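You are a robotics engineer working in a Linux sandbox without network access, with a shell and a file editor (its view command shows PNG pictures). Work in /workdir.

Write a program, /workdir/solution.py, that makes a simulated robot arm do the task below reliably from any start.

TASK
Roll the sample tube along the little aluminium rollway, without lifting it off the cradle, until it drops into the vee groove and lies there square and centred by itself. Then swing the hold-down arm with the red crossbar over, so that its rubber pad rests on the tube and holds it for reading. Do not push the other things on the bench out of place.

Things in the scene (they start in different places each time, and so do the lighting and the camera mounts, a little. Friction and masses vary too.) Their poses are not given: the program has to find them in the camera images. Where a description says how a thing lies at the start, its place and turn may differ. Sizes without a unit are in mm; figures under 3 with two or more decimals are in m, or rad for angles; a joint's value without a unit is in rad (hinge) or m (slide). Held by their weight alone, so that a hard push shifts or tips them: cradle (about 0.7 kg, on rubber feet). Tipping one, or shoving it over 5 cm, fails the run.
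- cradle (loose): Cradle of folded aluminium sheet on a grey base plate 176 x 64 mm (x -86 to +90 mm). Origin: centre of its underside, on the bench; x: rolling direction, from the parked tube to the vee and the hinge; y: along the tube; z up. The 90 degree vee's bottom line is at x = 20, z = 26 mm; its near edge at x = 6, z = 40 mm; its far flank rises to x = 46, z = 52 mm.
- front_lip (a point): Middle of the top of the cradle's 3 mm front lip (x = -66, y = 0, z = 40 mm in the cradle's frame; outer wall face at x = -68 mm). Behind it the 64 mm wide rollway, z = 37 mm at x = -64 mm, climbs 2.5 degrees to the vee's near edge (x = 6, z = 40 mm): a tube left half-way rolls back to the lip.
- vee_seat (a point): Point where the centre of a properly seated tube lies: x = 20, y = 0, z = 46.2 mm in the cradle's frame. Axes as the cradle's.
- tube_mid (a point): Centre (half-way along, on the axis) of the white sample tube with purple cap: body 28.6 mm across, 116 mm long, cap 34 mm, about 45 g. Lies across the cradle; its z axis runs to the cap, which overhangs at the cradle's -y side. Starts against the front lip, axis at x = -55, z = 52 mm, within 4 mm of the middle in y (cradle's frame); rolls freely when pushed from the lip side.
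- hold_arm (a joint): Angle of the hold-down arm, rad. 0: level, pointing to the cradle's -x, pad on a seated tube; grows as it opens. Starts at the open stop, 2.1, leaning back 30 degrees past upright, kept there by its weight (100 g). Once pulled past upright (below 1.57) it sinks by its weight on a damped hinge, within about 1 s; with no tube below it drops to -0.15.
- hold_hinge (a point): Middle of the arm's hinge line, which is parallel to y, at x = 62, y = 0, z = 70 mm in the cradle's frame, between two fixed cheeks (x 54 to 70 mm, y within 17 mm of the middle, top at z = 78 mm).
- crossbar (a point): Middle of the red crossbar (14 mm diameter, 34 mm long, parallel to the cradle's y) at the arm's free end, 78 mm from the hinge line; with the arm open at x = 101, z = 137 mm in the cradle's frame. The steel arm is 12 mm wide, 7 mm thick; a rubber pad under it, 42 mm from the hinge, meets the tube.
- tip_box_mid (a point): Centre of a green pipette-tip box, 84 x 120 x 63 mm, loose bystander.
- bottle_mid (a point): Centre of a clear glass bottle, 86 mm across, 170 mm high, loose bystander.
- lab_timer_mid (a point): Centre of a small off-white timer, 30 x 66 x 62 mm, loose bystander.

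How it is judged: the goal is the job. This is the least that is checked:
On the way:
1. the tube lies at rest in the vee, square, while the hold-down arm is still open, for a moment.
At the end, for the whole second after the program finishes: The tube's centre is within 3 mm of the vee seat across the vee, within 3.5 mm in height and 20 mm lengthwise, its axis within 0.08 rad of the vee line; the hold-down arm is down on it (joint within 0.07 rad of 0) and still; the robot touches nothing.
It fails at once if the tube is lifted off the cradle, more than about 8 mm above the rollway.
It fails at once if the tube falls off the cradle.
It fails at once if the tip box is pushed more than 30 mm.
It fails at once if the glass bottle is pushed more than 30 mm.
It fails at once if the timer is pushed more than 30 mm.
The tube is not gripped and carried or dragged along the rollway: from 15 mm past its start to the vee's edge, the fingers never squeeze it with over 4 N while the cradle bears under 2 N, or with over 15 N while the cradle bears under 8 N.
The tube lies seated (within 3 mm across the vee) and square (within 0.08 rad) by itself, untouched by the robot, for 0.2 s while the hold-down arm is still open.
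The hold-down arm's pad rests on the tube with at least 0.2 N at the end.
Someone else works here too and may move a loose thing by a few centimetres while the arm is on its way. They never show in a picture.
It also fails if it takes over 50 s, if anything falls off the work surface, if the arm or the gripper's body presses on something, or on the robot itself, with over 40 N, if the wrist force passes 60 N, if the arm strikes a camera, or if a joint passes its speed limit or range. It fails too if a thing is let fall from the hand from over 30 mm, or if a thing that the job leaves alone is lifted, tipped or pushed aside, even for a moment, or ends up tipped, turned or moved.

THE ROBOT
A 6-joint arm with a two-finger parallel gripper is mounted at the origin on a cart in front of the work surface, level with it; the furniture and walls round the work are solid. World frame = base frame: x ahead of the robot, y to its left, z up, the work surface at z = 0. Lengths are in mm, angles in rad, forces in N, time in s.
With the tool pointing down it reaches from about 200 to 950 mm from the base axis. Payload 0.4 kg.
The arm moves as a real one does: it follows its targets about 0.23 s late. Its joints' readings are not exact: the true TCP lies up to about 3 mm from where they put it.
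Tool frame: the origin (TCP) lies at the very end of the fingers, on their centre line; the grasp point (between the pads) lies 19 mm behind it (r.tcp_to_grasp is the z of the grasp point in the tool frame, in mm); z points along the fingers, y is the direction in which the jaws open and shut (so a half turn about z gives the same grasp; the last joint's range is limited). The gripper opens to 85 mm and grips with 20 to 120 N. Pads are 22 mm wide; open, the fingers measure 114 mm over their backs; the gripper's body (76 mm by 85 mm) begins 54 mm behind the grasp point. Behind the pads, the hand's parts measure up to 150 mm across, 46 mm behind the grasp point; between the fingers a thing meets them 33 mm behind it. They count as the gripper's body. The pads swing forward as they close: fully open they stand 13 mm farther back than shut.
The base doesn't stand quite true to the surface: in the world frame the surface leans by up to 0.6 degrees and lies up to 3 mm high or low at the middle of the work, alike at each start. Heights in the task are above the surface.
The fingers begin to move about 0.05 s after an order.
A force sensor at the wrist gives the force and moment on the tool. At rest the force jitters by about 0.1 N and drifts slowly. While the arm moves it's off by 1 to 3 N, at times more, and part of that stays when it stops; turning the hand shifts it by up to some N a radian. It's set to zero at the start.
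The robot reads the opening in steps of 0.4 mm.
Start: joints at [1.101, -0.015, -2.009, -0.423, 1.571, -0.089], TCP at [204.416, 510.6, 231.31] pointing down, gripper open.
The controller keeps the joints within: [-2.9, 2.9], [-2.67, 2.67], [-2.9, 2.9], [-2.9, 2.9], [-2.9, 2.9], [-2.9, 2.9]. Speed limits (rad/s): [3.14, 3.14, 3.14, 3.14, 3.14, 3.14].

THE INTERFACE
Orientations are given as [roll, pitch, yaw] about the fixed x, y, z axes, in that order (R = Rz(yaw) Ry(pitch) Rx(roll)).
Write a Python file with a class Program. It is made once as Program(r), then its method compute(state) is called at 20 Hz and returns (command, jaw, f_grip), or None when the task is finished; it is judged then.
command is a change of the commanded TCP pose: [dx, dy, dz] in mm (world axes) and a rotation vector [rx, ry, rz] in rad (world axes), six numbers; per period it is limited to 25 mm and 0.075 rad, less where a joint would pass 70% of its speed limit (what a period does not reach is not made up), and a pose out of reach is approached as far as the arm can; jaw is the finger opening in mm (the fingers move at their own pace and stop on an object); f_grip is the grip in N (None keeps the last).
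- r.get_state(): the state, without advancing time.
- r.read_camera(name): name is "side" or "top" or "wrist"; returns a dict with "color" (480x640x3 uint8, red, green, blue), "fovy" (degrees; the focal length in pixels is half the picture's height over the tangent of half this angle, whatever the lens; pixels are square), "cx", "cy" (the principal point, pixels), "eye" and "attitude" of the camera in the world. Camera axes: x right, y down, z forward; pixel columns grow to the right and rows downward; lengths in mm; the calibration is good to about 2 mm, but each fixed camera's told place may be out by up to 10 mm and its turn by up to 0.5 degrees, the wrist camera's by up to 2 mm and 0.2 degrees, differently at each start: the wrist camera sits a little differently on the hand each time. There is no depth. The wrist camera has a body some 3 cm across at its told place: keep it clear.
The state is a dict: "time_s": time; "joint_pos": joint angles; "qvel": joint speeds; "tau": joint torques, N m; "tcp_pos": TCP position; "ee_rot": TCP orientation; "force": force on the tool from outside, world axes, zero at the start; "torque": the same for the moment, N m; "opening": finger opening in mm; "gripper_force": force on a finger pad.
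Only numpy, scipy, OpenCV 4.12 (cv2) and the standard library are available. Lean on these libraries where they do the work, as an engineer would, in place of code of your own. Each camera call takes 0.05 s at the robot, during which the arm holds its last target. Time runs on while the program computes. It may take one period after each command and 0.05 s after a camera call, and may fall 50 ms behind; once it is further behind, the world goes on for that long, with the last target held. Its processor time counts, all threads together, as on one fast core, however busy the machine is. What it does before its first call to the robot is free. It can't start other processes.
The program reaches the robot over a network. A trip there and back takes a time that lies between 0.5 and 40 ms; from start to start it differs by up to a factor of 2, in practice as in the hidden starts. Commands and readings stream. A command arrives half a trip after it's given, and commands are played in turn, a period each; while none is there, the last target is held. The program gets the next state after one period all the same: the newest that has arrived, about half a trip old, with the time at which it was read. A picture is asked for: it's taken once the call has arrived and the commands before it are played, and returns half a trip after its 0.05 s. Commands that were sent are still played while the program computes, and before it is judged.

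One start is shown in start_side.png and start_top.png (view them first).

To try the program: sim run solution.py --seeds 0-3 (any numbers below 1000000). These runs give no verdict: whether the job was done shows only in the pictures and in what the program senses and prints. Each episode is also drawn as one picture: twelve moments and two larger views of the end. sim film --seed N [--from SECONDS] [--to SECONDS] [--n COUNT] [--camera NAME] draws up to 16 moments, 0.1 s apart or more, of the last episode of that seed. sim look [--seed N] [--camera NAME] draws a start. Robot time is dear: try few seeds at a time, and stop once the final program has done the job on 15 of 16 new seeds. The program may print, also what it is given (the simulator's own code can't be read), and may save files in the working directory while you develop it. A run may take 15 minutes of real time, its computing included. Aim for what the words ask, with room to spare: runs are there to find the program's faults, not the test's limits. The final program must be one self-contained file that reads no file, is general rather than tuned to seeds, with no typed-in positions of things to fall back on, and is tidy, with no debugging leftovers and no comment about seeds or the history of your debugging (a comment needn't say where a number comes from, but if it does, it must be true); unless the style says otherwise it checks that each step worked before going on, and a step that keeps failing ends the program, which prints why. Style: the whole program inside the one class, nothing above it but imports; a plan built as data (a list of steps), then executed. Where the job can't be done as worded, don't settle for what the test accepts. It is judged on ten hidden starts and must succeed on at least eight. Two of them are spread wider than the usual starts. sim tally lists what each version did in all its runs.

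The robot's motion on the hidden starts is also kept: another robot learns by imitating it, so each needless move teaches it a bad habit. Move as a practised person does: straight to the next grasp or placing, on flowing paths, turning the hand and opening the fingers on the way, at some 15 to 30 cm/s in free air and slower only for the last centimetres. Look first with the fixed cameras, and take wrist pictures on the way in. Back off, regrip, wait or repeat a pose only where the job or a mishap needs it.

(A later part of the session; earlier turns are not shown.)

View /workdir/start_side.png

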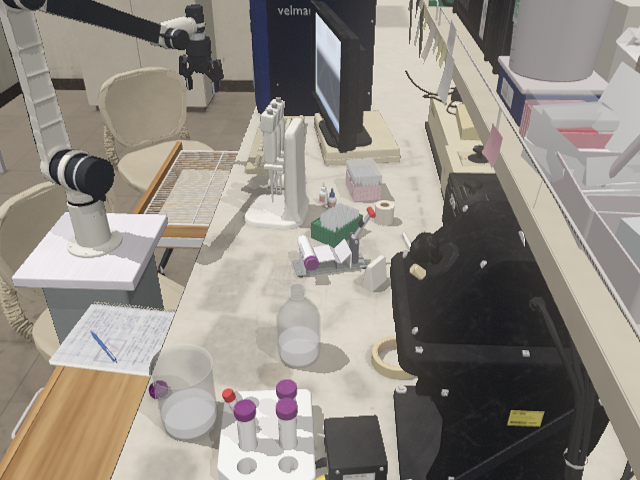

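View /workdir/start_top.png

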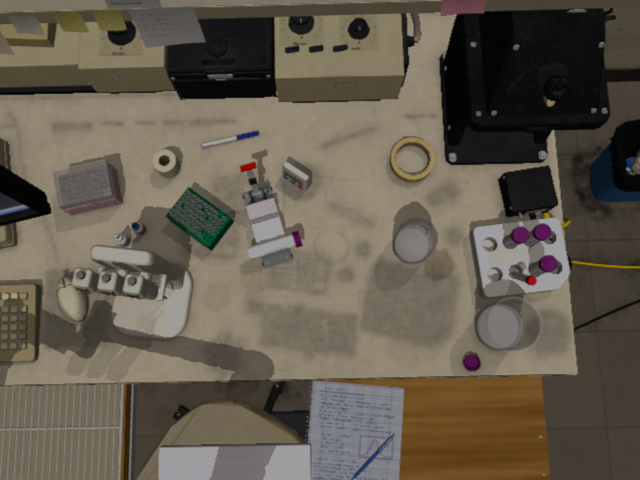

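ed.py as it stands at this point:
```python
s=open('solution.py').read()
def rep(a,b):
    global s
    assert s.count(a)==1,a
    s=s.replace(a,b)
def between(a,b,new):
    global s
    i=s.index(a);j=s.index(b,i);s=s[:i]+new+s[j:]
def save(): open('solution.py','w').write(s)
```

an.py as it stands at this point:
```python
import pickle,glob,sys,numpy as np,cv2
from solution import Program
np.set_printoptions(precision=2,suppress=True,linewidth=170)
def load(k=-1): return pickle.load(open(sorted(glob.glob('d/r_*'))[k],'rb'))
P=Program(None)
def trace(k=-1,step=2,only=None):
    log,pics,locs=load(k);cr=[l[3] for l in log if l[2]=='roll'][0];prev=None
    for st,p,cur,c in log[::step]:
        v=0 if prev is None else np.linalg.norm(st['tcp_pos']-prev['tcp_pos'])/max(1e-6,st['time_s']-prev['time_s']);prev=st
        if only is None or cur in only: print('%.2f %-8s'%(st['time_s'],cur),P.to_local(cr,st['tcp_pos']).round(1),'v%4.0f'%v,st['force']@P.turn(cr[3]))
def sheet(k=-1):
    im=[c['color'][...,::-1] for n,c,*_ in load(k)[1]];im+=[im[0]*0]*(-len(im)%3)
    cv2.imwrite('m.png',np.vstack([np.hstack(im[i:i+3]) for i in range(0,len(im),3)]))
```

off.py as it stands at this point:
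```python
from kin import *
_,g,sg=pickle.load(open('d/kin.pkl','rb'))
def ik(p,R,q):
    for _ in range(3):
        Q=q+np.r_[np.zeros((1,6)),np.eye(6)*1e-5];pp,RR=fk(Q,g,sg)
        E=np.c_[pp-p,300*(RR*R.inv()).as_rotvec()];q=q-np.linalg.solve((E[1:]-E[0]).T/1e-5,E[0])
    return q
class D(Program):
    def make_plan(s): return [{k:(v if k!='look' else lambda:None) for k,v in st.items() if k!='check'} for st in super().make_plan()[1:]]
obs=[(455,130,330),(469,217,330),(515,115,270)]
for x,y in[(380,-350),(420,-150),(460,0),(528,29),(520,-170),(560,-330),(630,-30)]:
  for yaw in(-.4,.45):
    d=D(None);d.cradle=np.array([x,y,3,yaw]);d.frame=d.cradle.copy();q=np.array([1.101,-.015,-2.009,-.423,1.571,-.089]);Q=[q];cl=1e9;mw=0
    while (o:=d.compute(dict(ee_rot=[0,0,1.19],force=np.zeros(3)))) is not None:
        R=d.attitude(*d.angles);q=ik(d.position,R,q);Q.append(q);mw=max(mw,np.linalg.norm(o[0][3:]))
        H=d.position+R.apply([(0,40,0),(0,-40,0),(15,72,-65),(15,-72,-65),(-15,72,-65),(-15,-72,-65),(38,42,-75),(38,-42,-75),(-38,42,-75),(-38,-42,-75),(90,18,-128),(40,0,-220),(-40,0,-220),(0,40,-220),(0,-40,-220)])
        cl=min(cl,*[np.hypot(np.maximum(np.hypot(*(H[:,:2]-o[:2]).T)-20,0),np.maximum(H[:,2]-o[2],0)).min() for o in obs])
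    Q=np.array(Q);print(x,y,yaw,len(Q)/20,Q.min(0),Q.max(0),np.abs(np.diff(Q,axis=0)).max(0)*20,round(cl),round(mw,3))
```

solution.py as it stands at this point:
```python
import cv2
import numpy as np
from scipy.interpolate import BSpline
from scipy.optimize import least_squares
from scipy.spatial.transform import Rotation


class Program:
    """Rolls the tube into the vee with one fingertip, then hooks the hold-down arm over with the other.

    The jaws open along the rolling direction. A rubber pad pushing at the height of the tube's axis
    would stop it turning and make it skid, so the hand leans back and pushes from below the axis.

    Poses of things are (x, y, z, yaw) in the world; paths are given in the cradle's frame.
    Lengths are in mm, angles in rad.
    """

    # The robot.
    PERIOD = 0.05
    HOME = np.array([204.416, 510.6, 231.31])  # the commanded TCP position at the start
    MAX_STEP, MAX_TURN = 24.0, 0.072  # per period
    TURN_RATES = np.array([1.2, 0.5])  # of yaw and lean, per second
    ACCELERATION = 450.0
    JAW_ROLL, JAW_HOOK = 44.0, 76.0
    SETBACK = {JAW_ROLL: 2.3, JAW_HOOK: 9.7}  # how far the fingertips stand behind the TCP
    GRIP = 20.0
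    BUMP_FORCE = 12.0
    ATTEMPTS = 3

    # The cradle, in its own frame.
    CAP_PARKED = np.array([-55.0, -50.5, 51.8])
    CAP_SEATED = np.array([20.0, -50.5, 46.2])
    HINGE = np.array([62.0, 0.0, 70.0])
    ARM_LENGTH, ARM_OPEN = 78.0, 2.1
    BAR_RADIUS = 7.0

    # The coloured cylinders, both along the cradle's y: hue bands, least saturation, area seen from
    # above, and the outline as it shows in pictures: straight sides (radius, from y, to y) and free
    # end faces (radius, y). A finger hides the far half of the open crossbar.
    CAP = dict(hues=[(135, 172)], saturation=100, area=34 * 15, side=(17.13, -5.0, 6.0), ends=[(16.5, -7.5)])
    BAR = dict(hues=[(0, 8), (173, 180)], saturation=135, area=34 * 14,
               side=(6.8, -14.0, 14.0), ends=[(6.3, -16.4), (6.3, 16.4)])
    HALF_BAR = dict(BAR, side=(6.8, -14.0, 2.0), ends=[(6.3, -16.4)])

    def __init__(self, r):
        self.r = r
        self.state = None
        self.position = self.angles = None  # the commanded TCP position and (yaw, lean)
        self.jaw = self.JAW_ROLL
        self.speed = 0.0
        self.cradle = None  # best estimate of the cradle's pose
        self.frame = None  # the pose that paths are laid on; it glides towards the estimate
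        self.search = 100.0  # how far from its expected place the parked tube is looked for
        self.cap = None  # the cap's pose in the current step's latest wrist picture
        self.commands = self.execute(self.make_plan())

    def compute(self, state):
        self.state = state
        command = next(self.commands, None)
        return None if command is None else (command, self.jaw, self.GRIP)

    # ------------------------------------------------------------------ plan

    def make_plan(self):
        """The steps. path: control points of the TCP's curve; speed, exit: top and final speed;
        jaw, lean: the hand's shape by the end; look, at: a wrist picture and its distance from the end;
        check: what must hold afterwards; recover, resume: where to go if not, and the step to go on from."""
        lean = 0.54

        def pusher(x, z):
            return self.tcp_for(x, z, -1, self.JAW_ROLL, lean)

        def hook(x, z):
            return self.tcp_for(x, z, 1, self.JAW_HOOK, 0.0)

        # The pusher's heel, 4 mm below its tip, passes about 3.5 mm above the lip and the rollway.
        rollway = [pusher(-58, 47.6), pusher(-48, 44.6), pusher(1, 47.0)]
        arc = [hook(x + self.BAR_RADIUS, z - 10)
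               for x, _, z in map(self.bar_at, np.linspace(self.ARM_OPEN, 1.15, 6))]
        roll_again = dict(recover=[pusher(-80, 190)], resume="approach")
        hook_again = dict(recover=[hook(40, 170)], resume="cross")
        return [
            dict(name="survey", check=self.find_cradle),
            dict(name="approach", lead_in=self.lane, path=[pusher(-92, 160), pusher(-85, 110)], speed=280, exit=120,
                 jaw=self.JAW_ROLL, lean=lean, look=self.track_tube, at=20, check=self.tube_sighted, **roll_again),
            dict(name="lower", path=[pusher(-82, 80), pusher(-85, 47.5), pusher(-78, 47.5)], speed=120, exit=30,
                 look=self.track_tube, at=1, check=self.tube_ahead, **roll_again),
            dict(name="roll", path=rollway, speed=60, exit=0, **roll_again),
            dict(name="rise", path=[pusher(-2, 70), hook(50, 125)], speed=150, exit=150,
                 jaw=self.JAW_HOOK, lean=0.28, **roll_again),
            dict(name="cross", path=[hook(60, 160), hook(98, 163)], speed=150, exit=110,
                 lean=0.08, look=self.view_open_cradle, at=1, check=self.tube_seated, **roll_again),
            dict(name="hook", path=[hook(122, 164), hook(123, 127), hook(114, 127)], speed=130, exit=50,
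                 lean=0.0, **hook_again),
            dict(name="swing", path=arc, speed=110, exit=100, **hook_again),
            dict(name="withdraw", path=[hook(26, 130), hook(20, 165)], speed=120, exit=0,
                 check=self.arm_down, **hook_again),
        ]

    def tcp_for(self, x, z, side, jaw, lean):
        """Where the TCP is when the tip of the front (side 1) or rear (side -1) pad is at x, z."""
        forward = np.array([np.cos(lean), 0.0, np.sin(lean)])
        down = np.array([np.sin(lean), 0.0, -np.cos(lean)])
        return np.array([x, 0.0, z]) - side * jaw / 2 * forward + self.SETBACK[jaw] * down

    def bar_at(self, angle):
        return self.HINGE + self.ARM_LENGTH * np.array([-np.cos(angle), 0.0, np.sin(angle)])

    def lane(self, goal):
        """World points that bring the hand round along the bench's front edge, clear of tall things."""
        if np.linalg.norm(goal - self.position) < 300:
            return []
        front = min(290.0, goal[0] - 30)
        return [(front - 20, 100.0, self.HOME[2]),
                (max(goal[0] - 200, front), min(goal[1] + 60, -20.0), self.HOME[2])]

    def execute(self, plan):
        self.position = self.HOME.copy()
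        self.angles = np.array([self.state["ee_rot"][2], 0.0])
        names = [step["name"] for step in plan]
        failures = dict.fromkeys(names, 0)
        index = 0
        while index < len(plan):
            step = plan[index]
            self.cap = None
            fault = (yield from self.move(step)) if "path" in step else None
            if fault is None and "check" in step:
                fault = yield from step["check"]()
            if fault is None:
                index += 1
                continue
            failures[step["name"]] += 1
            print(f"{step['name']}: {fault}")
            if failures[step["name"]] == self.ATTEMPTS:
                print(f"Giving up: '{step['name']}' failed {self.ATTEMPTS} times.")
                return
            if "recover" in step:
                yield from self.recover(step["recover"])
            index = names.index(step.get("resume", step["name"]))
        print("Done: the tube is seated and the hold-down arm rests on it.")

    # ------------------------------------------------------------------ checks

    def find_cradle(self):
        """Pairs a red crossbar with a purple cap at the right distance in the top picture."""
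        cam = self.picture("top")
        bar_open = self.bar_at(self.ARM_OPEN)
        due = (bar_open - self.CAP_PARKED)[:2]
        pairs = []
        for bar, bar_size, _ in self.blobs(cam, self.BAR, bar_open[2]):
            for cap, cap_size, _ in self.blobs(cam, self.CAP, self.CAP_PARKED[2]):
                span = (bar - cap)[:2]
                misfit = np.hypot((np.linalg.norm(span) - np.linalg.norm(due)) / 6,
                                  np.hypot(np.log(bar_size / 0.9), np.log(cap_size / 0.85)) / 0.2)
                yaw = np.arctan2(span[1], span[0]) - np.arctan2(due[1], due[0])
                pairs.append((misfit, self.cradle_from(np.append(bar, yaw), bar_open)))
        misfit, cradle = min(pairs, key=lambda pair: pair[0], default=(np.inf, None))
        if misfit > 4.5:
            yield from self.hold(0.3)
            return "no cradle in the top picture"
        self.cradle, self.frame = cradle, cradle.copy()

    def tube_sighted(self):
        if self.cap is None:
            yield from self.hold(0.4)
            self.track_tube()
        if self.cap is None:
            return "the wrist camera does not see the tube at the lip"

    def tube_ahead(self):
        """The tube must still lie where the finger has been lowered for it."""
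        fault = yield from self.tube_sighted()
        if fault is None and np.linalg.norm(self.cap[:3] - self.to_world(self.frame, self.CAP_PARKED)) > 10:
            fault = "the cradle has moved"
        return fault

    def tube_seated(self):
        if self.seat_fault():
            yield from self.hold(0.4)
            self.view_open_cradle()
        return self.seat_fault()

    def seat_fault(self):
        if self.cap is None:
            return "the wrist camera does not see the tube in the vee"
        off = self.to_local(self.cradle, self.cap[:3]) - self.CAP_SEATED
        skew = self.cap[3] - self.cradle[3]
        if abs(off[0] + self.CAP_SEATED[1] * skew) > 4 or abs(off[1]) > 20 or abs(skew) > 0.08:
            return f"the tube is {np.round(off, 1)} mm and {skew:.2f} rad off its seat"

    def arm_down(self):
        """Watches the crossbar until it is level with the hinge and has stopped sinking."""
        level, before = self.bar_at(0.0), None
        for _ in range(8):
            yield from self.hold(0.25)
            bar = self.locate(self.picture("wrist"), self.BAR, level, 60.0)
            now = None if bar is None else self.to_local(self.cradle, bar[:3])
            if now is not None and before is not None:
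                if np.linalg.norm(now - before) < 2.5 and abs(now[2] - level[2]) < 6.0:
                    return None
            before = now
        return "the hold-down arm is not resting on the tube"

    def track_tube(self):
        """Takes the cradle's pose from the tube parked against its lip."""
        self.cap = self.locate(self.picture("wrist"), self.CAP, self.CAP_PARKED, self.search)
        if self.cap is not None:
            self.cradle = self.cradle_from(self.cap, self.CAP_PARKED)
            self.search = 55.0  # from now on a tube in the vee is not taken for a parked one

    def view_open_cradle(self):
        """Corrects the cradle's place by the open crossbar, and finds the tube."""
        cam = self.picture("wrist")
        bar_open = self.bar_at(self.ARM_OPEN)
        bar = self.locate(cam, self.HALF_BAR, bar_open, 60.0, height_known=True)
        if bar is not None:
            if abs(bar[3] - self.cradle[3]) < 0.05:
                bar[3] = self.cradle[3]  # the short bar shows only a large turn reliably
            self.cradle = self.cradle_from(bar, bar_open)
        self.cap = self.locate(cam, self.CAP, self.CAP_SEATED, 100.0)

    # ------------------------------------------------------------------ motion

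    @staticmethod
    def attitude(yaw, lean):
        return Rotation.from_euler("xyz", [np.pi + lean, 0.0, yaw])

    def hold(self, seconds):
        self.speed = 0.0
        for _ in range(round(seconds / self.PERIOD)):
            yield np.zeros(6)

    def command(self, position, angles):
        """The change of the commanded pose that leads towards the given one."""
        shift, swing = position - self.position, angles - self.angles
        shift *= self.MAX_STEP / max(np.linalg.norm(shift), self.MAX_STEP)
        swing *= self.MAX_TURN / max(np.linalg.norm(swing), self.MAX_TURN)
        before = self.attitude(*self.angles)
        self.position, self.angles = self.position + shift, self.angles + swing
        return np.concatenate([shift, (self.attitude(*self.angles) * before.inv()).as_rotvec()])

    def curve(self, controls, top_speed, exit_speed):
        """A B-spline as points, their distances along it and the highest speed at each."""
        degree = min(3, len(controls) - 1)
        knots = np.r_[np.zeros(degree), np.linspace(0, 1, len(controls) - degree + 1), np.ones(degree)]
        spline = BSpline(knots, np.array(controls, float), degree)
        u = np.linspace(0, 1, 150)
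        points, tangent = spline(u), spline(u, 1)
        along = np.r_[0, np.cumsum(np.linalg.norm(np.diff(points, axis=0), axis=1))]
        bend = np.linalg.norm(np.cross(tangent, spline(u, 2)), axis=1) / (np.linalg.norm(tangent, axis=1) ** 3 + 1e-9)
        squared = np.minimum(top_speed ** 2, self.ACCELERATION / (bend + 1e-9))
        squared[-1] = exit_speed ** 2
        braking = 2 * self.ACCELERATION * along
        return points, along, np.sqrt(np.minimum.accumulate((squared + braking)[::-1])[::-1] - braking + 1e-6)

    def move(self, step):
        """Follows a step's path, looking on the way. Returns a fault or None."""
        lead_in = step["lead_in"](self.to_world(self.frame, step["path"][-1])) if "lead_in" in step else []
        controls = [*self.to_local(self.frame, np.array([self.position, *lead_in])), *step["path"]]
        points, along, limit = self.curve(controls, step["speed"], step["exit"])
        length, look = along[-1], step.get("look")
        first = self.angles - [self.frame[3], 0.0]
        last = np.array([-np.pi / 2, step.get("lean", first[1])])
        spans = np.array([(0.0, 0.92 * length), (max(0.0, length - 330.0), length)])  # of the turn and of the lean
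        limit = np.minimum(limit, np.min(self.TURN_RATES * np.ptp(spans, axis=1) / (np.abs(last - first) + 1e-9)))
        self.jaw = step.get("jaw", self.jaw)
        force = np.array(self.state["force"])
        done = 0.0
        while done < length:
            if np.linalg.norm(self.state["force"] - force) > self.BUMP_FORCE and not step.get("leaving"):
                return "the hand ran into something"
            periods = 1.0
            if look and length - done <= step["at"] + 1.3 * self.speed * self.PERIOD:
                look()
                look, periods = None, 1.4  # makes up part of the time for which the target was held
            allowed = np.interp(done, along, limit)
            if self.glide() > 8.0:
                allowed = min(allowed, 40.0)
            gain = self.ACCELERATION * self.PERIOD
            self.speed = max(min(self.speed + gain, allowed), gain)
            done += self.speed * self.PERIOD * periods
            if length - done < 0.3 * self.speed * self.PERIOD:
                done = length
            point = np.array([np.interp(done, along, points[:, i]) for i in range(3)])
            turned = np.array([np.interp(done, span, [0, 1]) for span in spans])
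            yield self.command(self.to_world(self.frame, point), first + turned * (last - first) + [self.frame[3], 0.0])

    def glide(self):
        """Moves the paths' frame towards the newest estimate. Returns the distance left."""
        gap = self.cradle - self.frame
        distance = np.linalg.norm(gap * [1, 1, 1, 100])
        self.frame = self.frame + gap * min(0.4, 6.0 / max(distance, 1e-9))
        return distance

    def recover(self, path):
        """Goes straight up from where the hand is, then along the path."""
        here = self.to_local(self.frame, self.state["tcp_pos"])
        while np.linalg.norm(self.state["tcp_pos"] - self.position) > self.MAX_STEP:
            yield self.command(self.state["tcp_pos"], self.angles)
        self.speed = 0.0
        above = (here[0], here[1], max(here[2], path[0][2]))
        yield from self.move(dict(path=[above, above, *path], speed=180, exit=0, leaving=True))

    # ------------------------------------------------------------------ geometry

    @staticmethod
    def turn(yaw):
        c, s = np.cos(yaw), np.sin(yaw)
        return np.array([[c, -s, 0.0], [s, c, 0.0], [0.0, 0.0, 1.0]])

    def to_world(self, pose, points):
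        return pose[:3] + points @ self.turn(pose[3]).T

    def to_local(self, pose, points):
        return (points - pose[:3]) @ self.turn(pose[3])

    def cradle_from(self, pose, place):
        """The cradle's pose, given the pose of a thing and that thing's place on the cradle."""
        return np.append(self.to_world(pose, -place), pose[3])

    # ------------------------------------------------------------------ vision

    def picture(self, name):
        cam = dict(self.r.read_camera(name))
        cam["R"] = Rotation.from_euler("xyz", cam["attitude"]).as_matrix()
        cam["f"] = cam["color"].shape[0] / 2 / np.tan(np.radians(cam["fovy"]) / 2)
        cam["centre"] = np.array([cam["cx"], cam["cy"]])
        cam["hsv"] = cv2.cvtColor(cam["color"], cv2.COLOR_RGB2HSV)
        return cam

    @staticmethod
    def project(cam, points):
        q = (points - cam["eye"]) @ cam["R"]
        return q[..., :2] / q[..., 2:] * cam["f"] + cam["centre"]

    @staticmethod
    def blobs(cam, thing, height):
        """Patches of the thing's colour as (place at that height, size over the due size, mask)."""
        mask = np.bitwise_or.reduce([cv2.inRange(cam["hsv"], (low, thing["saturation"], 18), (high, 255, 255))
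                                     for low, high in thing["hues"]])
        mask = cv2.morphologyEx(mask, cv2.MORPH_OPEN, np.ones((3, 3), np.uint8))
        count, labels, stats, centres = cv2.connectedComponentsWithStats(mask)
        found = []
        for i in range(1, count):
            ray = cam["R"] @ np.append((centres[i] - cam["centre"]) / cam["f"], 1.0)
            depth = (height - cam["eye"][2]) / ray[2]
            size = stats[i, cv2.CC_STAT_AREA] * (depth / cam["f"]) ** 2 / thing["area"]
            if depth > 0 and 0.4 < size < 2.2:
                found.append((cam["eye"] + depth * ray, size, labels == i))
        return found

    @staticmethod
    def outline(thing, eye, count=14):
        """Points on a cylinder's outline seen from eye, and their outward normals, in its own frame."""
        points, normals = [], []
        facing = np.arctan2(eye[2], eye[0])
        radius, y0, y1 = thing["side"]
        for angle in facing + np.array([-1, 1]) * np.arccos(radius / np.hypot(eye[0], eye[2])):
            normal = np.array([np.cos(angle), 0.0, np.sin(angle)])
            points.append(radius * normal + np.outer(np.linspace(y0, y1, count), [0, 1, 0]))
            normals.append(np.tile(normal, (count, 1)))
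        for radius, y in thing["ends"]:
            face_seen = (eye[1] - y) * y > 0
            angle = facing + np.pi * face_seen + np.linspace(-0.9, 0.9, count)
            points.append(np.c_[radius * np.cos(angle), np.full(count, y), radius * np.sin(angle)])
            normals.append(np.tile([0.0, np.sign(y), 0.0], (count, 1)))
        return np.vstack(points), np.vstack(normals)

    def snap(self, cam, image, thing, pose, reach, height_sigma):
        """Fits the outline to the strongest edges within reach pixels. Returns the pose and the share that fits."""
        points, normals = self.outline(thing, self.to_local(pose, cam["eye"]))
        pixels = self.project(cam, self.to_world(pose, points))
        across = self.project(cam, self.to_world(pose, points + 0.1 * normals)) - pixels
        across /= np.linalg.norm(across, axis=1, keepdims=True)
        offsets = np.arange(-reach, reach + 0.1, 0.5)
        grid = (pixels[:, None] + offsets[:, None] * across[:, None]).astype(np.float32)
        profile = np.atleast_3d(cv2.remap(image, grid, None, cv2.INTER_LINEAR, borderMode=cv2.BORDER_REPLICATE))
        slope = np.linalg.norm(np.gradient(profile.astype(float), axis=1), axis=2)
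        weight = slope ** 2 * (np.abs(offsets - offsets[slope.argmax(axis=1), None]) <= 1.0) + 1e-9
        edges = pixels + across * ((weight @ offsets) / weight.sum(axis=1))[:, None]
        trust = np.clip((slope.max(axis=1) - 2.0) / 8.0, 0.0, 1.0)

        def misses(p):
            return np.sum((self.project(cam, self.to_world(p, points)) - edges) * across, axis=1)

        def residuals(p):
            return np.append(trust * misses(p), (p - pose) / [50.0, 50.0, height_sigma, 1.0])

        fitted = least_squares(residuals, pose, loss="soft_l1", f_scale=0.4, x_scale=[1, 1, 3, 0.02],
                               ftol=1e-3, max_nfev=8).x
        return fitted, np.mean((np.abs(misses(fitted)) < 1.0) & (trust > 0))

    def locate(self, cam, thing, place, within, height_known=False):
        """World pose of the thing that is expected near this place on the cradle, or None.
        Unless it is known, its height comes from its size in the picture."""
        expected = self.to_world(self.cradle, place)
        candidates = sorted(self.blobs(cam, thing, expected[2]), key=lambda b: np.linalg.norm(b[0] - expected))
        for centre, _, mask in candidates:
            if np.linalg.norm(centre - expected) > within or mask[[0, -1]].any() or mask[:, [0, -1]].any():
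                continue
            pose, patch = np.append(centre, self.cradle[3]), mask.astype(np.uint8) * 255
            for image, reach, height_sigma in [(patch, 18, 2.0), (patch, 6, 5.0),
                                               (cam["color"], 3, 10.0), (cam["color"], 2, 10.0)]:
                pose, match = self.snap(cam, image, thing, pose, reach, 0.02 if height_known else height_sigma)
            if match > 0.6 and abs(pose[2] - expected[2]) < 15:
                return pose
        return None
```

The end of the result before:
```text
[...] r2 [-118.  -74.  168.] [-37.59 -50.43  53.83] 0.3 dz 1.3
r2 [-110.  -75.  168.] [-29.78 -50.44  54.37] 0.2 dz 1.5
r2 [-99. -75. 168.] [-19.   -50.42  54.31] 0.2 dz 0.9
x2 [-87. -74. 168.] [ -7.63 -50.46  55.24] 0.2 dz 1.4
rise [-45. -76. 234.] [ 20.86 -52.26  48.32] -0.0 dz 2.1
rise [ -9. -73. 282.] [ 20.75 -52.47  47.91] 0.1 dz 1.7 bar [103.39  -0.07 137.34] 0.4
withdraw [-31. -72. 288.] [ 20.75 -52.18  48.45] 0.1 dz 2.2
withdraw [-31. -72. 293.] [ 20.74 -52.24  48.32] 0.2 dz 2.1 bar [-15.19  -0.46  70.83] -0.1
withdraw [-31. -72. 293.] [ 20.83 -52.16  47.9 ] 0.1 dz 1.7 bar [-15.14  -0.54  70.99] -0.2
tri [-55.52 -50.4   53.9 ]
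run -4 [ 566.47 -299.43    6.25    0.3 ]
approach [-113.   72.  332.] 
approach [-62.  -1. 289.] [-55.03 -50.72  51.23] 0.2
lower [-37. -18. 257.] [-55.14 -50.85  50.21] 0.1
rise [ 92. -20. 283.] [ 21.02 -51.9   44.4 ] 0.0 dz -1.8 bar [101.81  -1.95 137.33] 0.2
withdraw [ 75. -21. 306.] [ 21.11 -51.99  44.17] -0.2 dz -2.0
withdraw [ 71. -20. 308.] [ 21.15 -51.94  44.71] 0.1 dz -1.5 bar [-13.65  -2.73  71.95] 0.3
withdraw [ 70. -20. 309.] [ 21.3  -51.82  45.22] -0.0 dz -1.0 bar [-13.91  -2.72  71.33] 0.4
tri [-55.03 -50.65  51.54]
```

```bash
cd /workdir; python3 - <<'E'
from ed import *
rep('''        self.jaw = step.get("jaw", self.jaw)
''','''        if "lead_in" not in step:  # close to the base the same TCP speed takes faster joints
            limit = np.minimum(limit, np.interp(np.hypot(*self.frame[:2]), [440, 560], [80, 150]))
        self.jaw = step.get("jaw", self.jaw)
''')
save()
s=open('off.py').read()
s=s.replace("obs=[","D.move=lambda s,st:(setattr(s,'cur',st['name']),Program.move(s,st))[1]\nobs=[").replace("Q=[q];","Q=[q];N=[];").replace("Q.append(q);","Q.append(q);N.append(d.cur);").replace("Q.min(0),Q.max(0),","N[np.abs(np.diff(Q,axis=0)).max(1).argmax()],")
open('off.py','w').write(s)
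E
python3 off.py | grep -v Done
```

```text
380 -350 -0.4 8.5 approach [1.17 1.51 0.57 1.97 0.37 0.83] 99 0.059
380 -350 0.45 8.75 approach [1.08 0.78 0.49 0.77 0.51 0.37] 91 0.044
420 -150 -0.4 9.05 approach [1.05 2.66 0.45 3.25 0.42 1.07] 102 0.063
420 -150 0.45 9.0 approach [1.35 1.25 0.48 1.56 0.46 0.58] 90 0.051
460 0 -0.4 8.8 approach [0.86 2.16 0.54 2.63 0.82 1.58] 58 0.063
460 0 0.45 8.4 approach [1.3  1.94 0.53 2.45 0.43 1.06] 22 0.058
528 29 -0.4 8.15 approach [0.96 1.38 0.58 1.67 0.81 1.56] 5 0.063
528 29 0.45 7.85 approach [1.28 1.46 0.59 2.18 0.43 1.27] 25 0.055
520 -170 -0.4 8.0 approach [1.16 1.54 0.9  1.88 0.57 1.33] 96 0.064
520 -170 0.45 8.15 approach [1.24 1.11 0.68 1.62 0.46 0.94] 86 0.048
560 -330 -0.4 8.55 approach [1.   1.09 0.82 1.44 0.37 1.21] 93 0.056
560 -330 0.45 8.75 approach [1.01 0.82 0.49 1.   0.48 0.81] 85 0.042
630 -30 -0.4 8.05 approach [0.94 1.13 0.76 1.36 0.7  1.35] 29 0.064
630 -30 0.45 8.0 approach [1.04 1.05 0.72 1.51 0.43 1.  ] 57 0.05
```

```bash
cd /workdir; python3 - <<'E'
from ed import *
between('        if "lead_in" not in step:','        self.jaw = step','')
rep('''        squared = np.minimum(top_speed ** 2, self.ACCELERATION / (bend + 1e-9))
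''','''        folded = np.interp(np.hypot(*self.frame[:2]), [430, 580], [100, 240])  # low and near, the joints run fast
        top_speed = np.where(points[:, 2] < 215, min(top_speed, folded), top_speed)
        squared = np.minimum(top_speed ** 2, self.ACCELERATION / (bend + 1e-9))
''')
rep("A B-spline as points,","A B-spline in the cradle's frame as points,")
save()
E
python3 off.py | grep -v Done
cat solution.py hooks.py > dbg.py; sim run dbg.py --seeds 61; sim run dbg.py --seeds 39;  python3 -c "
from an import *
trace(k=-2,step=3);sheet(-2)"
```

View /workdir/m.png

```text
380 -350 -0.4 8.65 approach [1.17 1.48 0.69 1.93 0.37 0.68] 99 0.059
380 -350 0.45 8.9 approach [1.08 0.7  0.49 0.71 0.51 0.43] 91 0.044
420 -150 -0.4 8.85 approach [1.05 1.59 0.77 1.94 0.25 0.87] 102 0.063
420 -150 0.45 8.9 approach [1.35 0.8  0.57 1.11 0.47 0.52] 90 0.051
460 0 -0.4 8.45 approach [0.86 1.43 0.71 1.73 0.48 0.91] 58 0.063
460 0 0.45 8.2 approach [1.3  1.28 0.7  1.61 0.43 0.65] 22 0.058
528 29 -0.4 8.2 approach [0.96 1.46 0.67 1.72 0.65 1.24] 5 0.063
528 29 0.45 8.0 approach [1.28 1.4  0.69 1.73 0.43 0.89] 25 0.055
520 -170 -0.4 8.2 approach [1.16 1.48 0.74 1.8  0.43 1.02] 96 0.064
520 -170 0.45 8.35 approach [1.24 1.01 0.56 1.24 0.46 0.72] 86 0.048
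560 -330 -0.4 8.65 approach [1.   1.03 0.82 1.28 0.37 1.03] 93 0.056
560 -330 0.45 8.85 approach [1.01 0.75 0.49 0.85 0.48 0.69] 85 0.042
630 -30 -0.4 8.1 approach [0.94 1.04 0.76 1.27 0.62 1.21] 29 0.064
630 -30 0.45 8.1 approach [1.04 1.02 0.72 1.32 0.43 0.87] 57 0.05
seed 61: ran (21.24 s)
  peaks (forces smoothed over 0.04 s; joint_speed as a share of its limit): {'wrist_N': 18.08, 'joint_speed': 0.48}
  printed:
    3.06 approach cap tcp [-109.   -6.  176.] None
    3.67 approach cap tcp [-68.  -3. 121.] None
    approach: the wrist camera does not see the tube at the lip
    4.97 approach cap tcp [-62.   1. 185.] None
    5.59 approach cap tcp [-64.  -1. 123.] None
    approach: the wrist camera does not see the tube at the lip
    6.85 approach cap tcp [-63.   1. 183.] ('off', [-0.9, 6.9, 5.0], -0.1, 'z', 56.8)
    7.71 lower cap tcp [-63.   0.  87.] ('off', [7.2, 1.4, -9.7], 0.2, 'z', 47.1)
    roll: the hand ran into something
    9.87 approach cap tcp [-63.   1. 183.] None
    10.48 approach cap tcp [-65.  -1. 122.] ('off', [16.0, 0.6, -4.7], -0.1, 'z', 42.4)
    11.14 lower cap tcp [-65.   0.  88.] None
    11.70 lower cap tcp [-58.  -0.  58.] ('off', [-10.3, 0.1, 13.2], -0.7, 'z', 55.6)
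    lower: the cradle has moved
    13.27 approach cap tcp [-63.   2. 180.] None
    13.88 approach cap tcp [-64.  -0. 122.] ('off', [9.9, -2.6, -14.1], 1.2, 'z', 41.5)
    14.53 lower cap tcp [-65.   0.  88.] ('off', [-10.1, 2.5, 14.9], -0.9, 'z', 56.4)
    17.10 cross bar tcp [ 28.  -0. 131.] ('off', [0.3, -1.4, -0.0], 0.9, 'z', 141.9)
    17.10 cross cap tcp [ 27.   1. 131.] ('off', [1.2, -3.2, -0.4], 0.9, 'z', 50.4)
    19.26 withdraw bar tcp [-18.   0. 152.] None
    19.57 withdraw bar tcp [-19.   0. 154.] ('off', [0.6, -1.4, -0.3], 0.6, 'z', 74.2)
    19.88 withdraw bar tcp [-18.   0. 155.] ('off', [0.7, -1.3, -0.7], 0.7, 'z', 73.9)
    Done: the tube is seated and the hold-down arm rests on it.
    cradle [5.3784e+02 3.3480e+01 4.5600e+00 8.0000e-02]
seed 61 drawn, picture: /workdir/pics/film_7_61.png
1 run
seed 39: ran (10.47 s)
  peaks (forces smoothed over 0.04 s; joint_speed as a share of its limit): {'wrist_N': 2.0, 'joint_speed': 0.4}
  printed:
    3.11 approach cap tcp [-123.  -15.  178.] ('off', [-2.9, 2.3, 3.4], 0.4, 'z', 55.2)
    3.87 lower cap tcp [-64.  -3.  88.] ('off', [-1.2, -0.4, 0.6], 0.0, 'z', 55.8)
    6.33 cross bar tcp [ 27.   2. 131.] ('off', [1.5, -0.7, -0.0], -0.0, 'z', 141.4)
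    6.33 cross cap tcp [ 26.   3. 131.] ('off', [-0.1, 1.9, 0.4], 0.0, 'z', 50.6)
    8.48 withdraw bar tcp [-17.   0. 153.] None
    8.80 withdraw bar tcp [-18.  -0. 155.] ('off', [0.1, 0.5, -0.5], -0.3, 'z', 73.5)
    9.11 withdraw bar tcp [-18.  -0. 155.] ('off', [0.1, 0.4, -0.5], -0.0, 'z', 73.5)
    Done: the tube is seated and the hold-down arm rests on it.
    cradle [ 6.1567e+02 -3.6870e+01  4.0500e+00 -2.8000e-01]
seed 39 drawn, picture: /workdir/pics/film_8_39.png
1 run
0.00 approach [-287.2  500.   233.4] v   0 [0. 0. 0.]
0.21 approach [-287.2  500.   233.8] v   2 [-0.09 -0.09 -0.11]
0.36 approach [-287.7  497.4  235.8] v  22 [-1.03  1.01 -0.01]
0.51 approach [-285.8  484.8  236.1] v  85 [0.08 0.44 0.24]
0.66 approach [-283.4  463.2  236.9] v 145 [-0.14  0.48 -0.23]
0.81 approach [-280.4  431.6  237.4] v 212 [-0.74 -0.21 -0.71]
0.96 approach [-277.   393.4  237.9] v 256 [-0.55  0.03 -0.64]
1.11 approach [-273.4  352.6  238.1] v 273 [-0.63  0.96 -0.35]
1.26 approach [-269.9  311.   238.2] v 279 [-0.59  0.37 -1.07]
1.41 approach [-266.2  269.2  238. ] v 280 [-1.99  0.35 -0.79]
1.56 approach [-262.3  227.4  237.7] v 280 [ 0.45 -0.32 -0.27]
1.71 approach [-257.9  185.6  237.1] v 280 [ 0.15 -0.46 -0.29]
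1.86 approach [-253.   143.8  236.5] v 280 [ 0.86  0.79 -0.2 ]
2.01 approach [-247.3  101.5  234.7] v 285 [-0.14 -0.49  0.29]
2.16 approach [-238.9   62.3  232.2] v 268 [-0.7  -3.08  0.05]
2.31 approach [-227.4   32.3  229.4] v 215 [-0.9  -0.34  0.56]
2.46 approach [-211.1   11.7  224.5] v 178 [-0.82 -0.83 -0.28]
2.61 approach [-189.4   -1.7  216. ] v 179 [-1.22  0.59  0.  ]
2.76 approach [-164.5   -9.7  206.6] v 185 [-1.01  0.24  1.02]
2.91 approach [-139.1  -13.8  195.1] v 188 [-1.28 -1.44 -0.71]
3.06 approach [-114.7  -14.5  180.8] v 188 [-1.37 -0.51 -0.2 ]
3.27 approach [-90.2 -11.5 156. ] v 168 [-0.41 -0.32 -0.41]
3.42 approach [-79.1 -11.2 137.5] v 144 [-1.31 -0.25 -0.98]
3.57 approach [-75.2 -11.6 128.2] v  68 [-0.84 -0.25  0.08]
3.77 recover  [-72.5 -10.2 125.1] v  21 [-0.95 -0.75 -0.23]
3.92 recover  [-71.7  -9.2 125.4] v   9 [-1.36 -0.51 -0.75]
4.08 recover  [-71.8  -8.8 131.4] v  40 [-0.89 -0.68 -0.96]
4.22 recover  [-71.8  -8.6 146.7] v 102 [-1.03  0.24 -1.21]
4.38 recover  [-71.6  -8.9 168.4] v 145 [-0.45 -0.22 -0.26]
4.53 recover  [-70.9  -9.  187.8] v 129 [-0.22 -0.81  0.41]
4.67 approach [-68.7  -8.1 198. ] v  70 [-1.01 -0.46  0.2 ]
4.83 approach [-67.9  -7.5 198.9] v   9 [-1.17 -0.65 -0.5 ]
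4.97 approach [-68.6  -7.4 189.2] v  65 [-0.89 -0.76  0.75]
5.19 approach [-70.2  -7.4 161.8] v 127 [-0.61 -1.   -0.54]
5.34 approach [-69.8  -8.2 140.8] v 140 [-0.1  -0.36 -1.55]
5.49 approach [-69.8  -8.8 130.5] v  69 [-1.14  0.1  -0.54]
5.70 recover  [-70.5  -9.  125.8] v  23 [-1.22 -0.2   0.17]
5.85 recover  [-70.9  -9.  125.6] v   3 [-0.88  0.15 -0.29]
6.00 recover  [-71.6  -8.7 131.1] v  37 [-1.03 -0.6  -0.81]
6.15 recover  [-72.4  -8.5 145. ] v  93 [-1.18 -0.47 -0.03]
6.30 recover  [-71.5  -8.7 166.4] v 143 [-1.09 -0.1  -0.26]
6.45 approach [-70.4  -8.7 185.7] v 129 [-1.21 -0.18  0.13]
6.60 approach [-68.9  -7.9 195.6] v  67 [-1.15 -0.64 -0.12]
6.75 approach [-68.2  -7.1 195.8] v   7 [-0.49 -1.91  0.96]
6.96 approach [-70.5  -7.1 174.2] v 104 [-1.01 -0.58 -0.66]
7.11 approach [-71.9  -7.3 160.8] v  90 [-0.41 -0.79  0.04]
7.26 lower    [-71.7  -4.4 149.5] v  78 [-1.24 -0.25  0.92]
7.41 lower    [-70.4  -2.  133.4] v 109 [-0.66 -0.29  0.11]
7.56 lower    [-69.9  -1.3 115.4] v 121 [-1.34 -0.05 -0.46]
7.71 lower    [-70.2  -0.9  96.7] v 125 [-0.87 -0.06 -0.17]
7.92 roll     [-67.9  -2.1  75.7] v 101 [-0.8  -0.91  0.26]
8.07 roll     [-61.   -1.6  65.3] v  84 [-0.47 -0.31 -0.65]
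8.22 roll     [-51.6  -1.   60. ] v  72 [-5.02  0.05  2.67]
8.37 recover  [-43.   -0.7  59.6] v  57 [-12.59  -0.51  14.23]
8.52 recover  [-38.4  -0.5  59.8] v  31 [-9.7  -0.63  8.13]
8.67 recover  [-36.3  -0.5  67.3] v  52 [-1.66 -0.15 -0.81]
8.82 recover  [-35.4  -0.7  86.6] v 128 [ 0.27 -0.77 -1.52]
8.97 recover  [-37.1  -0.3 110.7] v 161 [ 0.03 -0.07  0.11]
9.12 recover  [-39.6  -0.2 136.8] v 175 [-0.28 -0.75 -1.06]
9.27 recover  [-43.2  -0.2 162.6] v 173 [ 0.16 -0.63 -0.14]
9.42 recover  [-48.2  -0.  183.1] v 141 [-0.81  0.04  0.24]
9.57 approach [-53.    0.5 195.2] v  87 [-0.57 -0.1   0.27]
9.72 approach [-58.7   2.  193.6] v  41 [-0.64  0.44 -0.56]
9.87 approach [-62.8   1.  182.8] v  77 [ 0.43 -0.01 -0.01]
10.08 approach [-65.2   0.6 155.2] v 128 [-1.19  0.25 -0.42]
10.23 approach [-64.9  -0.  134.5] v 138 [-0.69 -0.6  -0.38]
10.38 approach [-64.8  -0.7 124.7] v  66 [-0.72 -0.3  -0.29]
10.59 lower    [-64.8  -1.  120.7] v  19 [-1.07 -0.51 -0.19]
10.74 lower    [-62.6  -0.1 116.4] v  33 [-1.53 -0.13  0.74]
10.89 lower    [-55.2   0.6 108.5] v  72 [-0.3   0.17  0.63]
11.04 lower    [-50.6   0.7  94.5] v  99 [-0.01  0.07  0.4 ]
11.25 lower    [-47.6   0.6  71.5] v 111 [-0.64 -0.82 -0.17]
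11.40 lower    [-45.4   0.3  59.8] v  79 [-0.25 -0.02 -0.61]
11.55 lower    [-43.3   0.4  54.6] v  37 [-0.8  -0.32 -0.36]
11.70 recover  [-42.3   0.5  53. ] v  13 [-0.55 -0.69  0.16]
11.92 recover  [-42.4   0.5  53.8] v   4 [-0.13 -0.87 -0.44]
12.07 recover  [-45.6   0.5  63.4] v  68 [-1.31 -0.57 -0.45]
12.22 recover  [-48.1   0.5  79.2] v 107 [-0.77  0.53 -0.96]
12.37 recover  [-48.9   0.5 101.3] v 147 [-0.23  0.51 -0.32]
12.52 recover  [-49.2   0.5 126.6] v 169 [-1.53 -0.28 -0.5 ]
12.67 recover  [-51.2   0.8 151.3] v 165 [-0.86 -0.91  0.46]
12.82 recover  [-51.6   0.9 176. ] v 165 [-0.36 -0.23 -0.84]
12.97 approach [-52.5   1.1 194. ] v 120 [-0.64 -0.5  -0.47]
13.12 approach [-53.8   2.6 199. ] v  36 [ 0.62 -0.39 -0.14]
13.27 approach [-56.4   2.3 188.9] v  69 [-0.53  0.26  1.03]
13.47 approach [-58.1   1.9 160.5] v 136 [-0.73 -0.57  0.54]
13.62 approach [-57.9   1.  141.3] v 129 [-1.28 -0.08 -1.1 ]
13.78 approach [-57.9   0.6 132.9] v  56 [-0.89  0.05  0.24]
13.98 lower    [-58.2   0.4 129.2] v  18 [-0.82 -0.46  0.1 ]
14.13 lower    [-57.6   1.5 122.8] v  43 [-1.24  0.42  0.13]
14.28 lower    [-53.7   0.5 110.7] v  85 [ 0.22 -0.4  -0.75]
14.43 lower    [-50.8  -1.2  94.5] v 111 [-0.53 -0.79  0.08]
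14.65 lower    [-48.7  -1.9  69.7] v 115 [-0.51 -0.34 -0.74]
14.80 roll     [-49.1  -1.9  62.4] v  49 [-0.4  -0.43 -0.59]
14.95 roll     [-48.   -1.1  62.9] v  10 [-0.68 -0.49  0.39]
15.10 roll     [-42.9  -0.4  63.5] v  34 [-1.02 -0.47  0.17]
15.25 roll     [-35.   -0.   65.3] v  54 [-0.71 -0.91  0.03]
15.40 roll     [-26.2   0.1  66. ] v  59 [-1.1   0.02  0.21]
15.55 roll     [-17.6   0.1  65.4] v  58 [-1.52 -0.19 -0.59]
15.70 roll     [-8.8  0.1 64.9] v  59 [-0.83 -0.78 -0.07]
15.85 roll     [ 0.2  0.  64.8] v  59 [-0.58  0.29 -0.28]
16.00 roll     [ 9.1 -0.1 64.9] v  60 [-0.56 -0.87 -0.45]
16.15 rise     [18.  -0.1 65.2] v  59 [-0.22  0.22 -0.47]
16.30 rise     [22.6 -0.1 65.3] v  31 [-0.82 -0.65 -1.34]
16.45 rise     [23.9 -0.2 73.9] v  58 [-1.21  0.07  0.02]
16.60 rise     [23.5 -0.2 88.1] v  94 [-0.1  -0.24 -0.94]
16.75 cross    [ 21.8  -0.2 104. ] v 107 [-0.99 -0.27  0.17]
16.90 cross    [ 21.7  -0.2 119.1] v 100 [-1.6  -0.62  0.2 ]
17.05 cross    [ 29.4  -0.2 135.3] v 120 [-1.35 -0.32  0.02]
17.26 hook     [ 49.1  -0.5 153.9] v 130 [-0.39  0.29 -0.39]
17.41 hook     [ 63.   -1.  158.7] v  98 [-0.65 -0.69 -0.54]
17.56 hook     [ 75.   -1.5 155.9] v  82 [-0.66 -0.17  0.62]
17.71 hook     [ 82.4  -1.9 145.1] v  87 [-0.13 -0.5   0.23]
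17.86 swing    [ 82.8  -2.  133.6] v  77 [-0.55 -0.71 -0.08]
18.01 swing    [ 79.2  -1.8 130.7] v  31 [-0.7  -1.07 -0.77]
18.16 swing    [ 67.9  -1.1 133.1] v  78 [ 0.57 -0.17  1.01]
18.31 swing    [ 52.1  -0.3 135.4] v 107 [ 0.14 -1.16  0.99]
18.46 swing    [ 35.1  -0.8 135.3] v 113 [-0.17  0.42  0.69]
18.61 withdraw [ 19.1  -1.2 133.4] v 107 [ 0.23 -1.08 -0.08]
18.76 withdraw [  6.3  -1.4 132.8] v  86 [-0.62 -0.52 -0.46]
18.91 withdraw [ -1.8  -1.5 140.5] v  74 [-0.9  -0.16 -0.74]
19.06 withdraw [ -7.2  -1.4 152.7] v  89 [-0.58 -0.58  0.96]
19.21 withdraw [-10.8  -1.3 159.7] v  53 [-0.95 -0.28  0.13]
19.42 withdraw [-12.6  -1.2 162.4] v  16 [-0.81 -0.15 -0.44]
19.57 withdraw [-12.8  -1.2 162.9] v   4 [-0.84 -0.36 -0.56]
19.77 withdraw [-12.2  -1.3 163.9] v   6 [-1.01 -0.35 -0.45]
```

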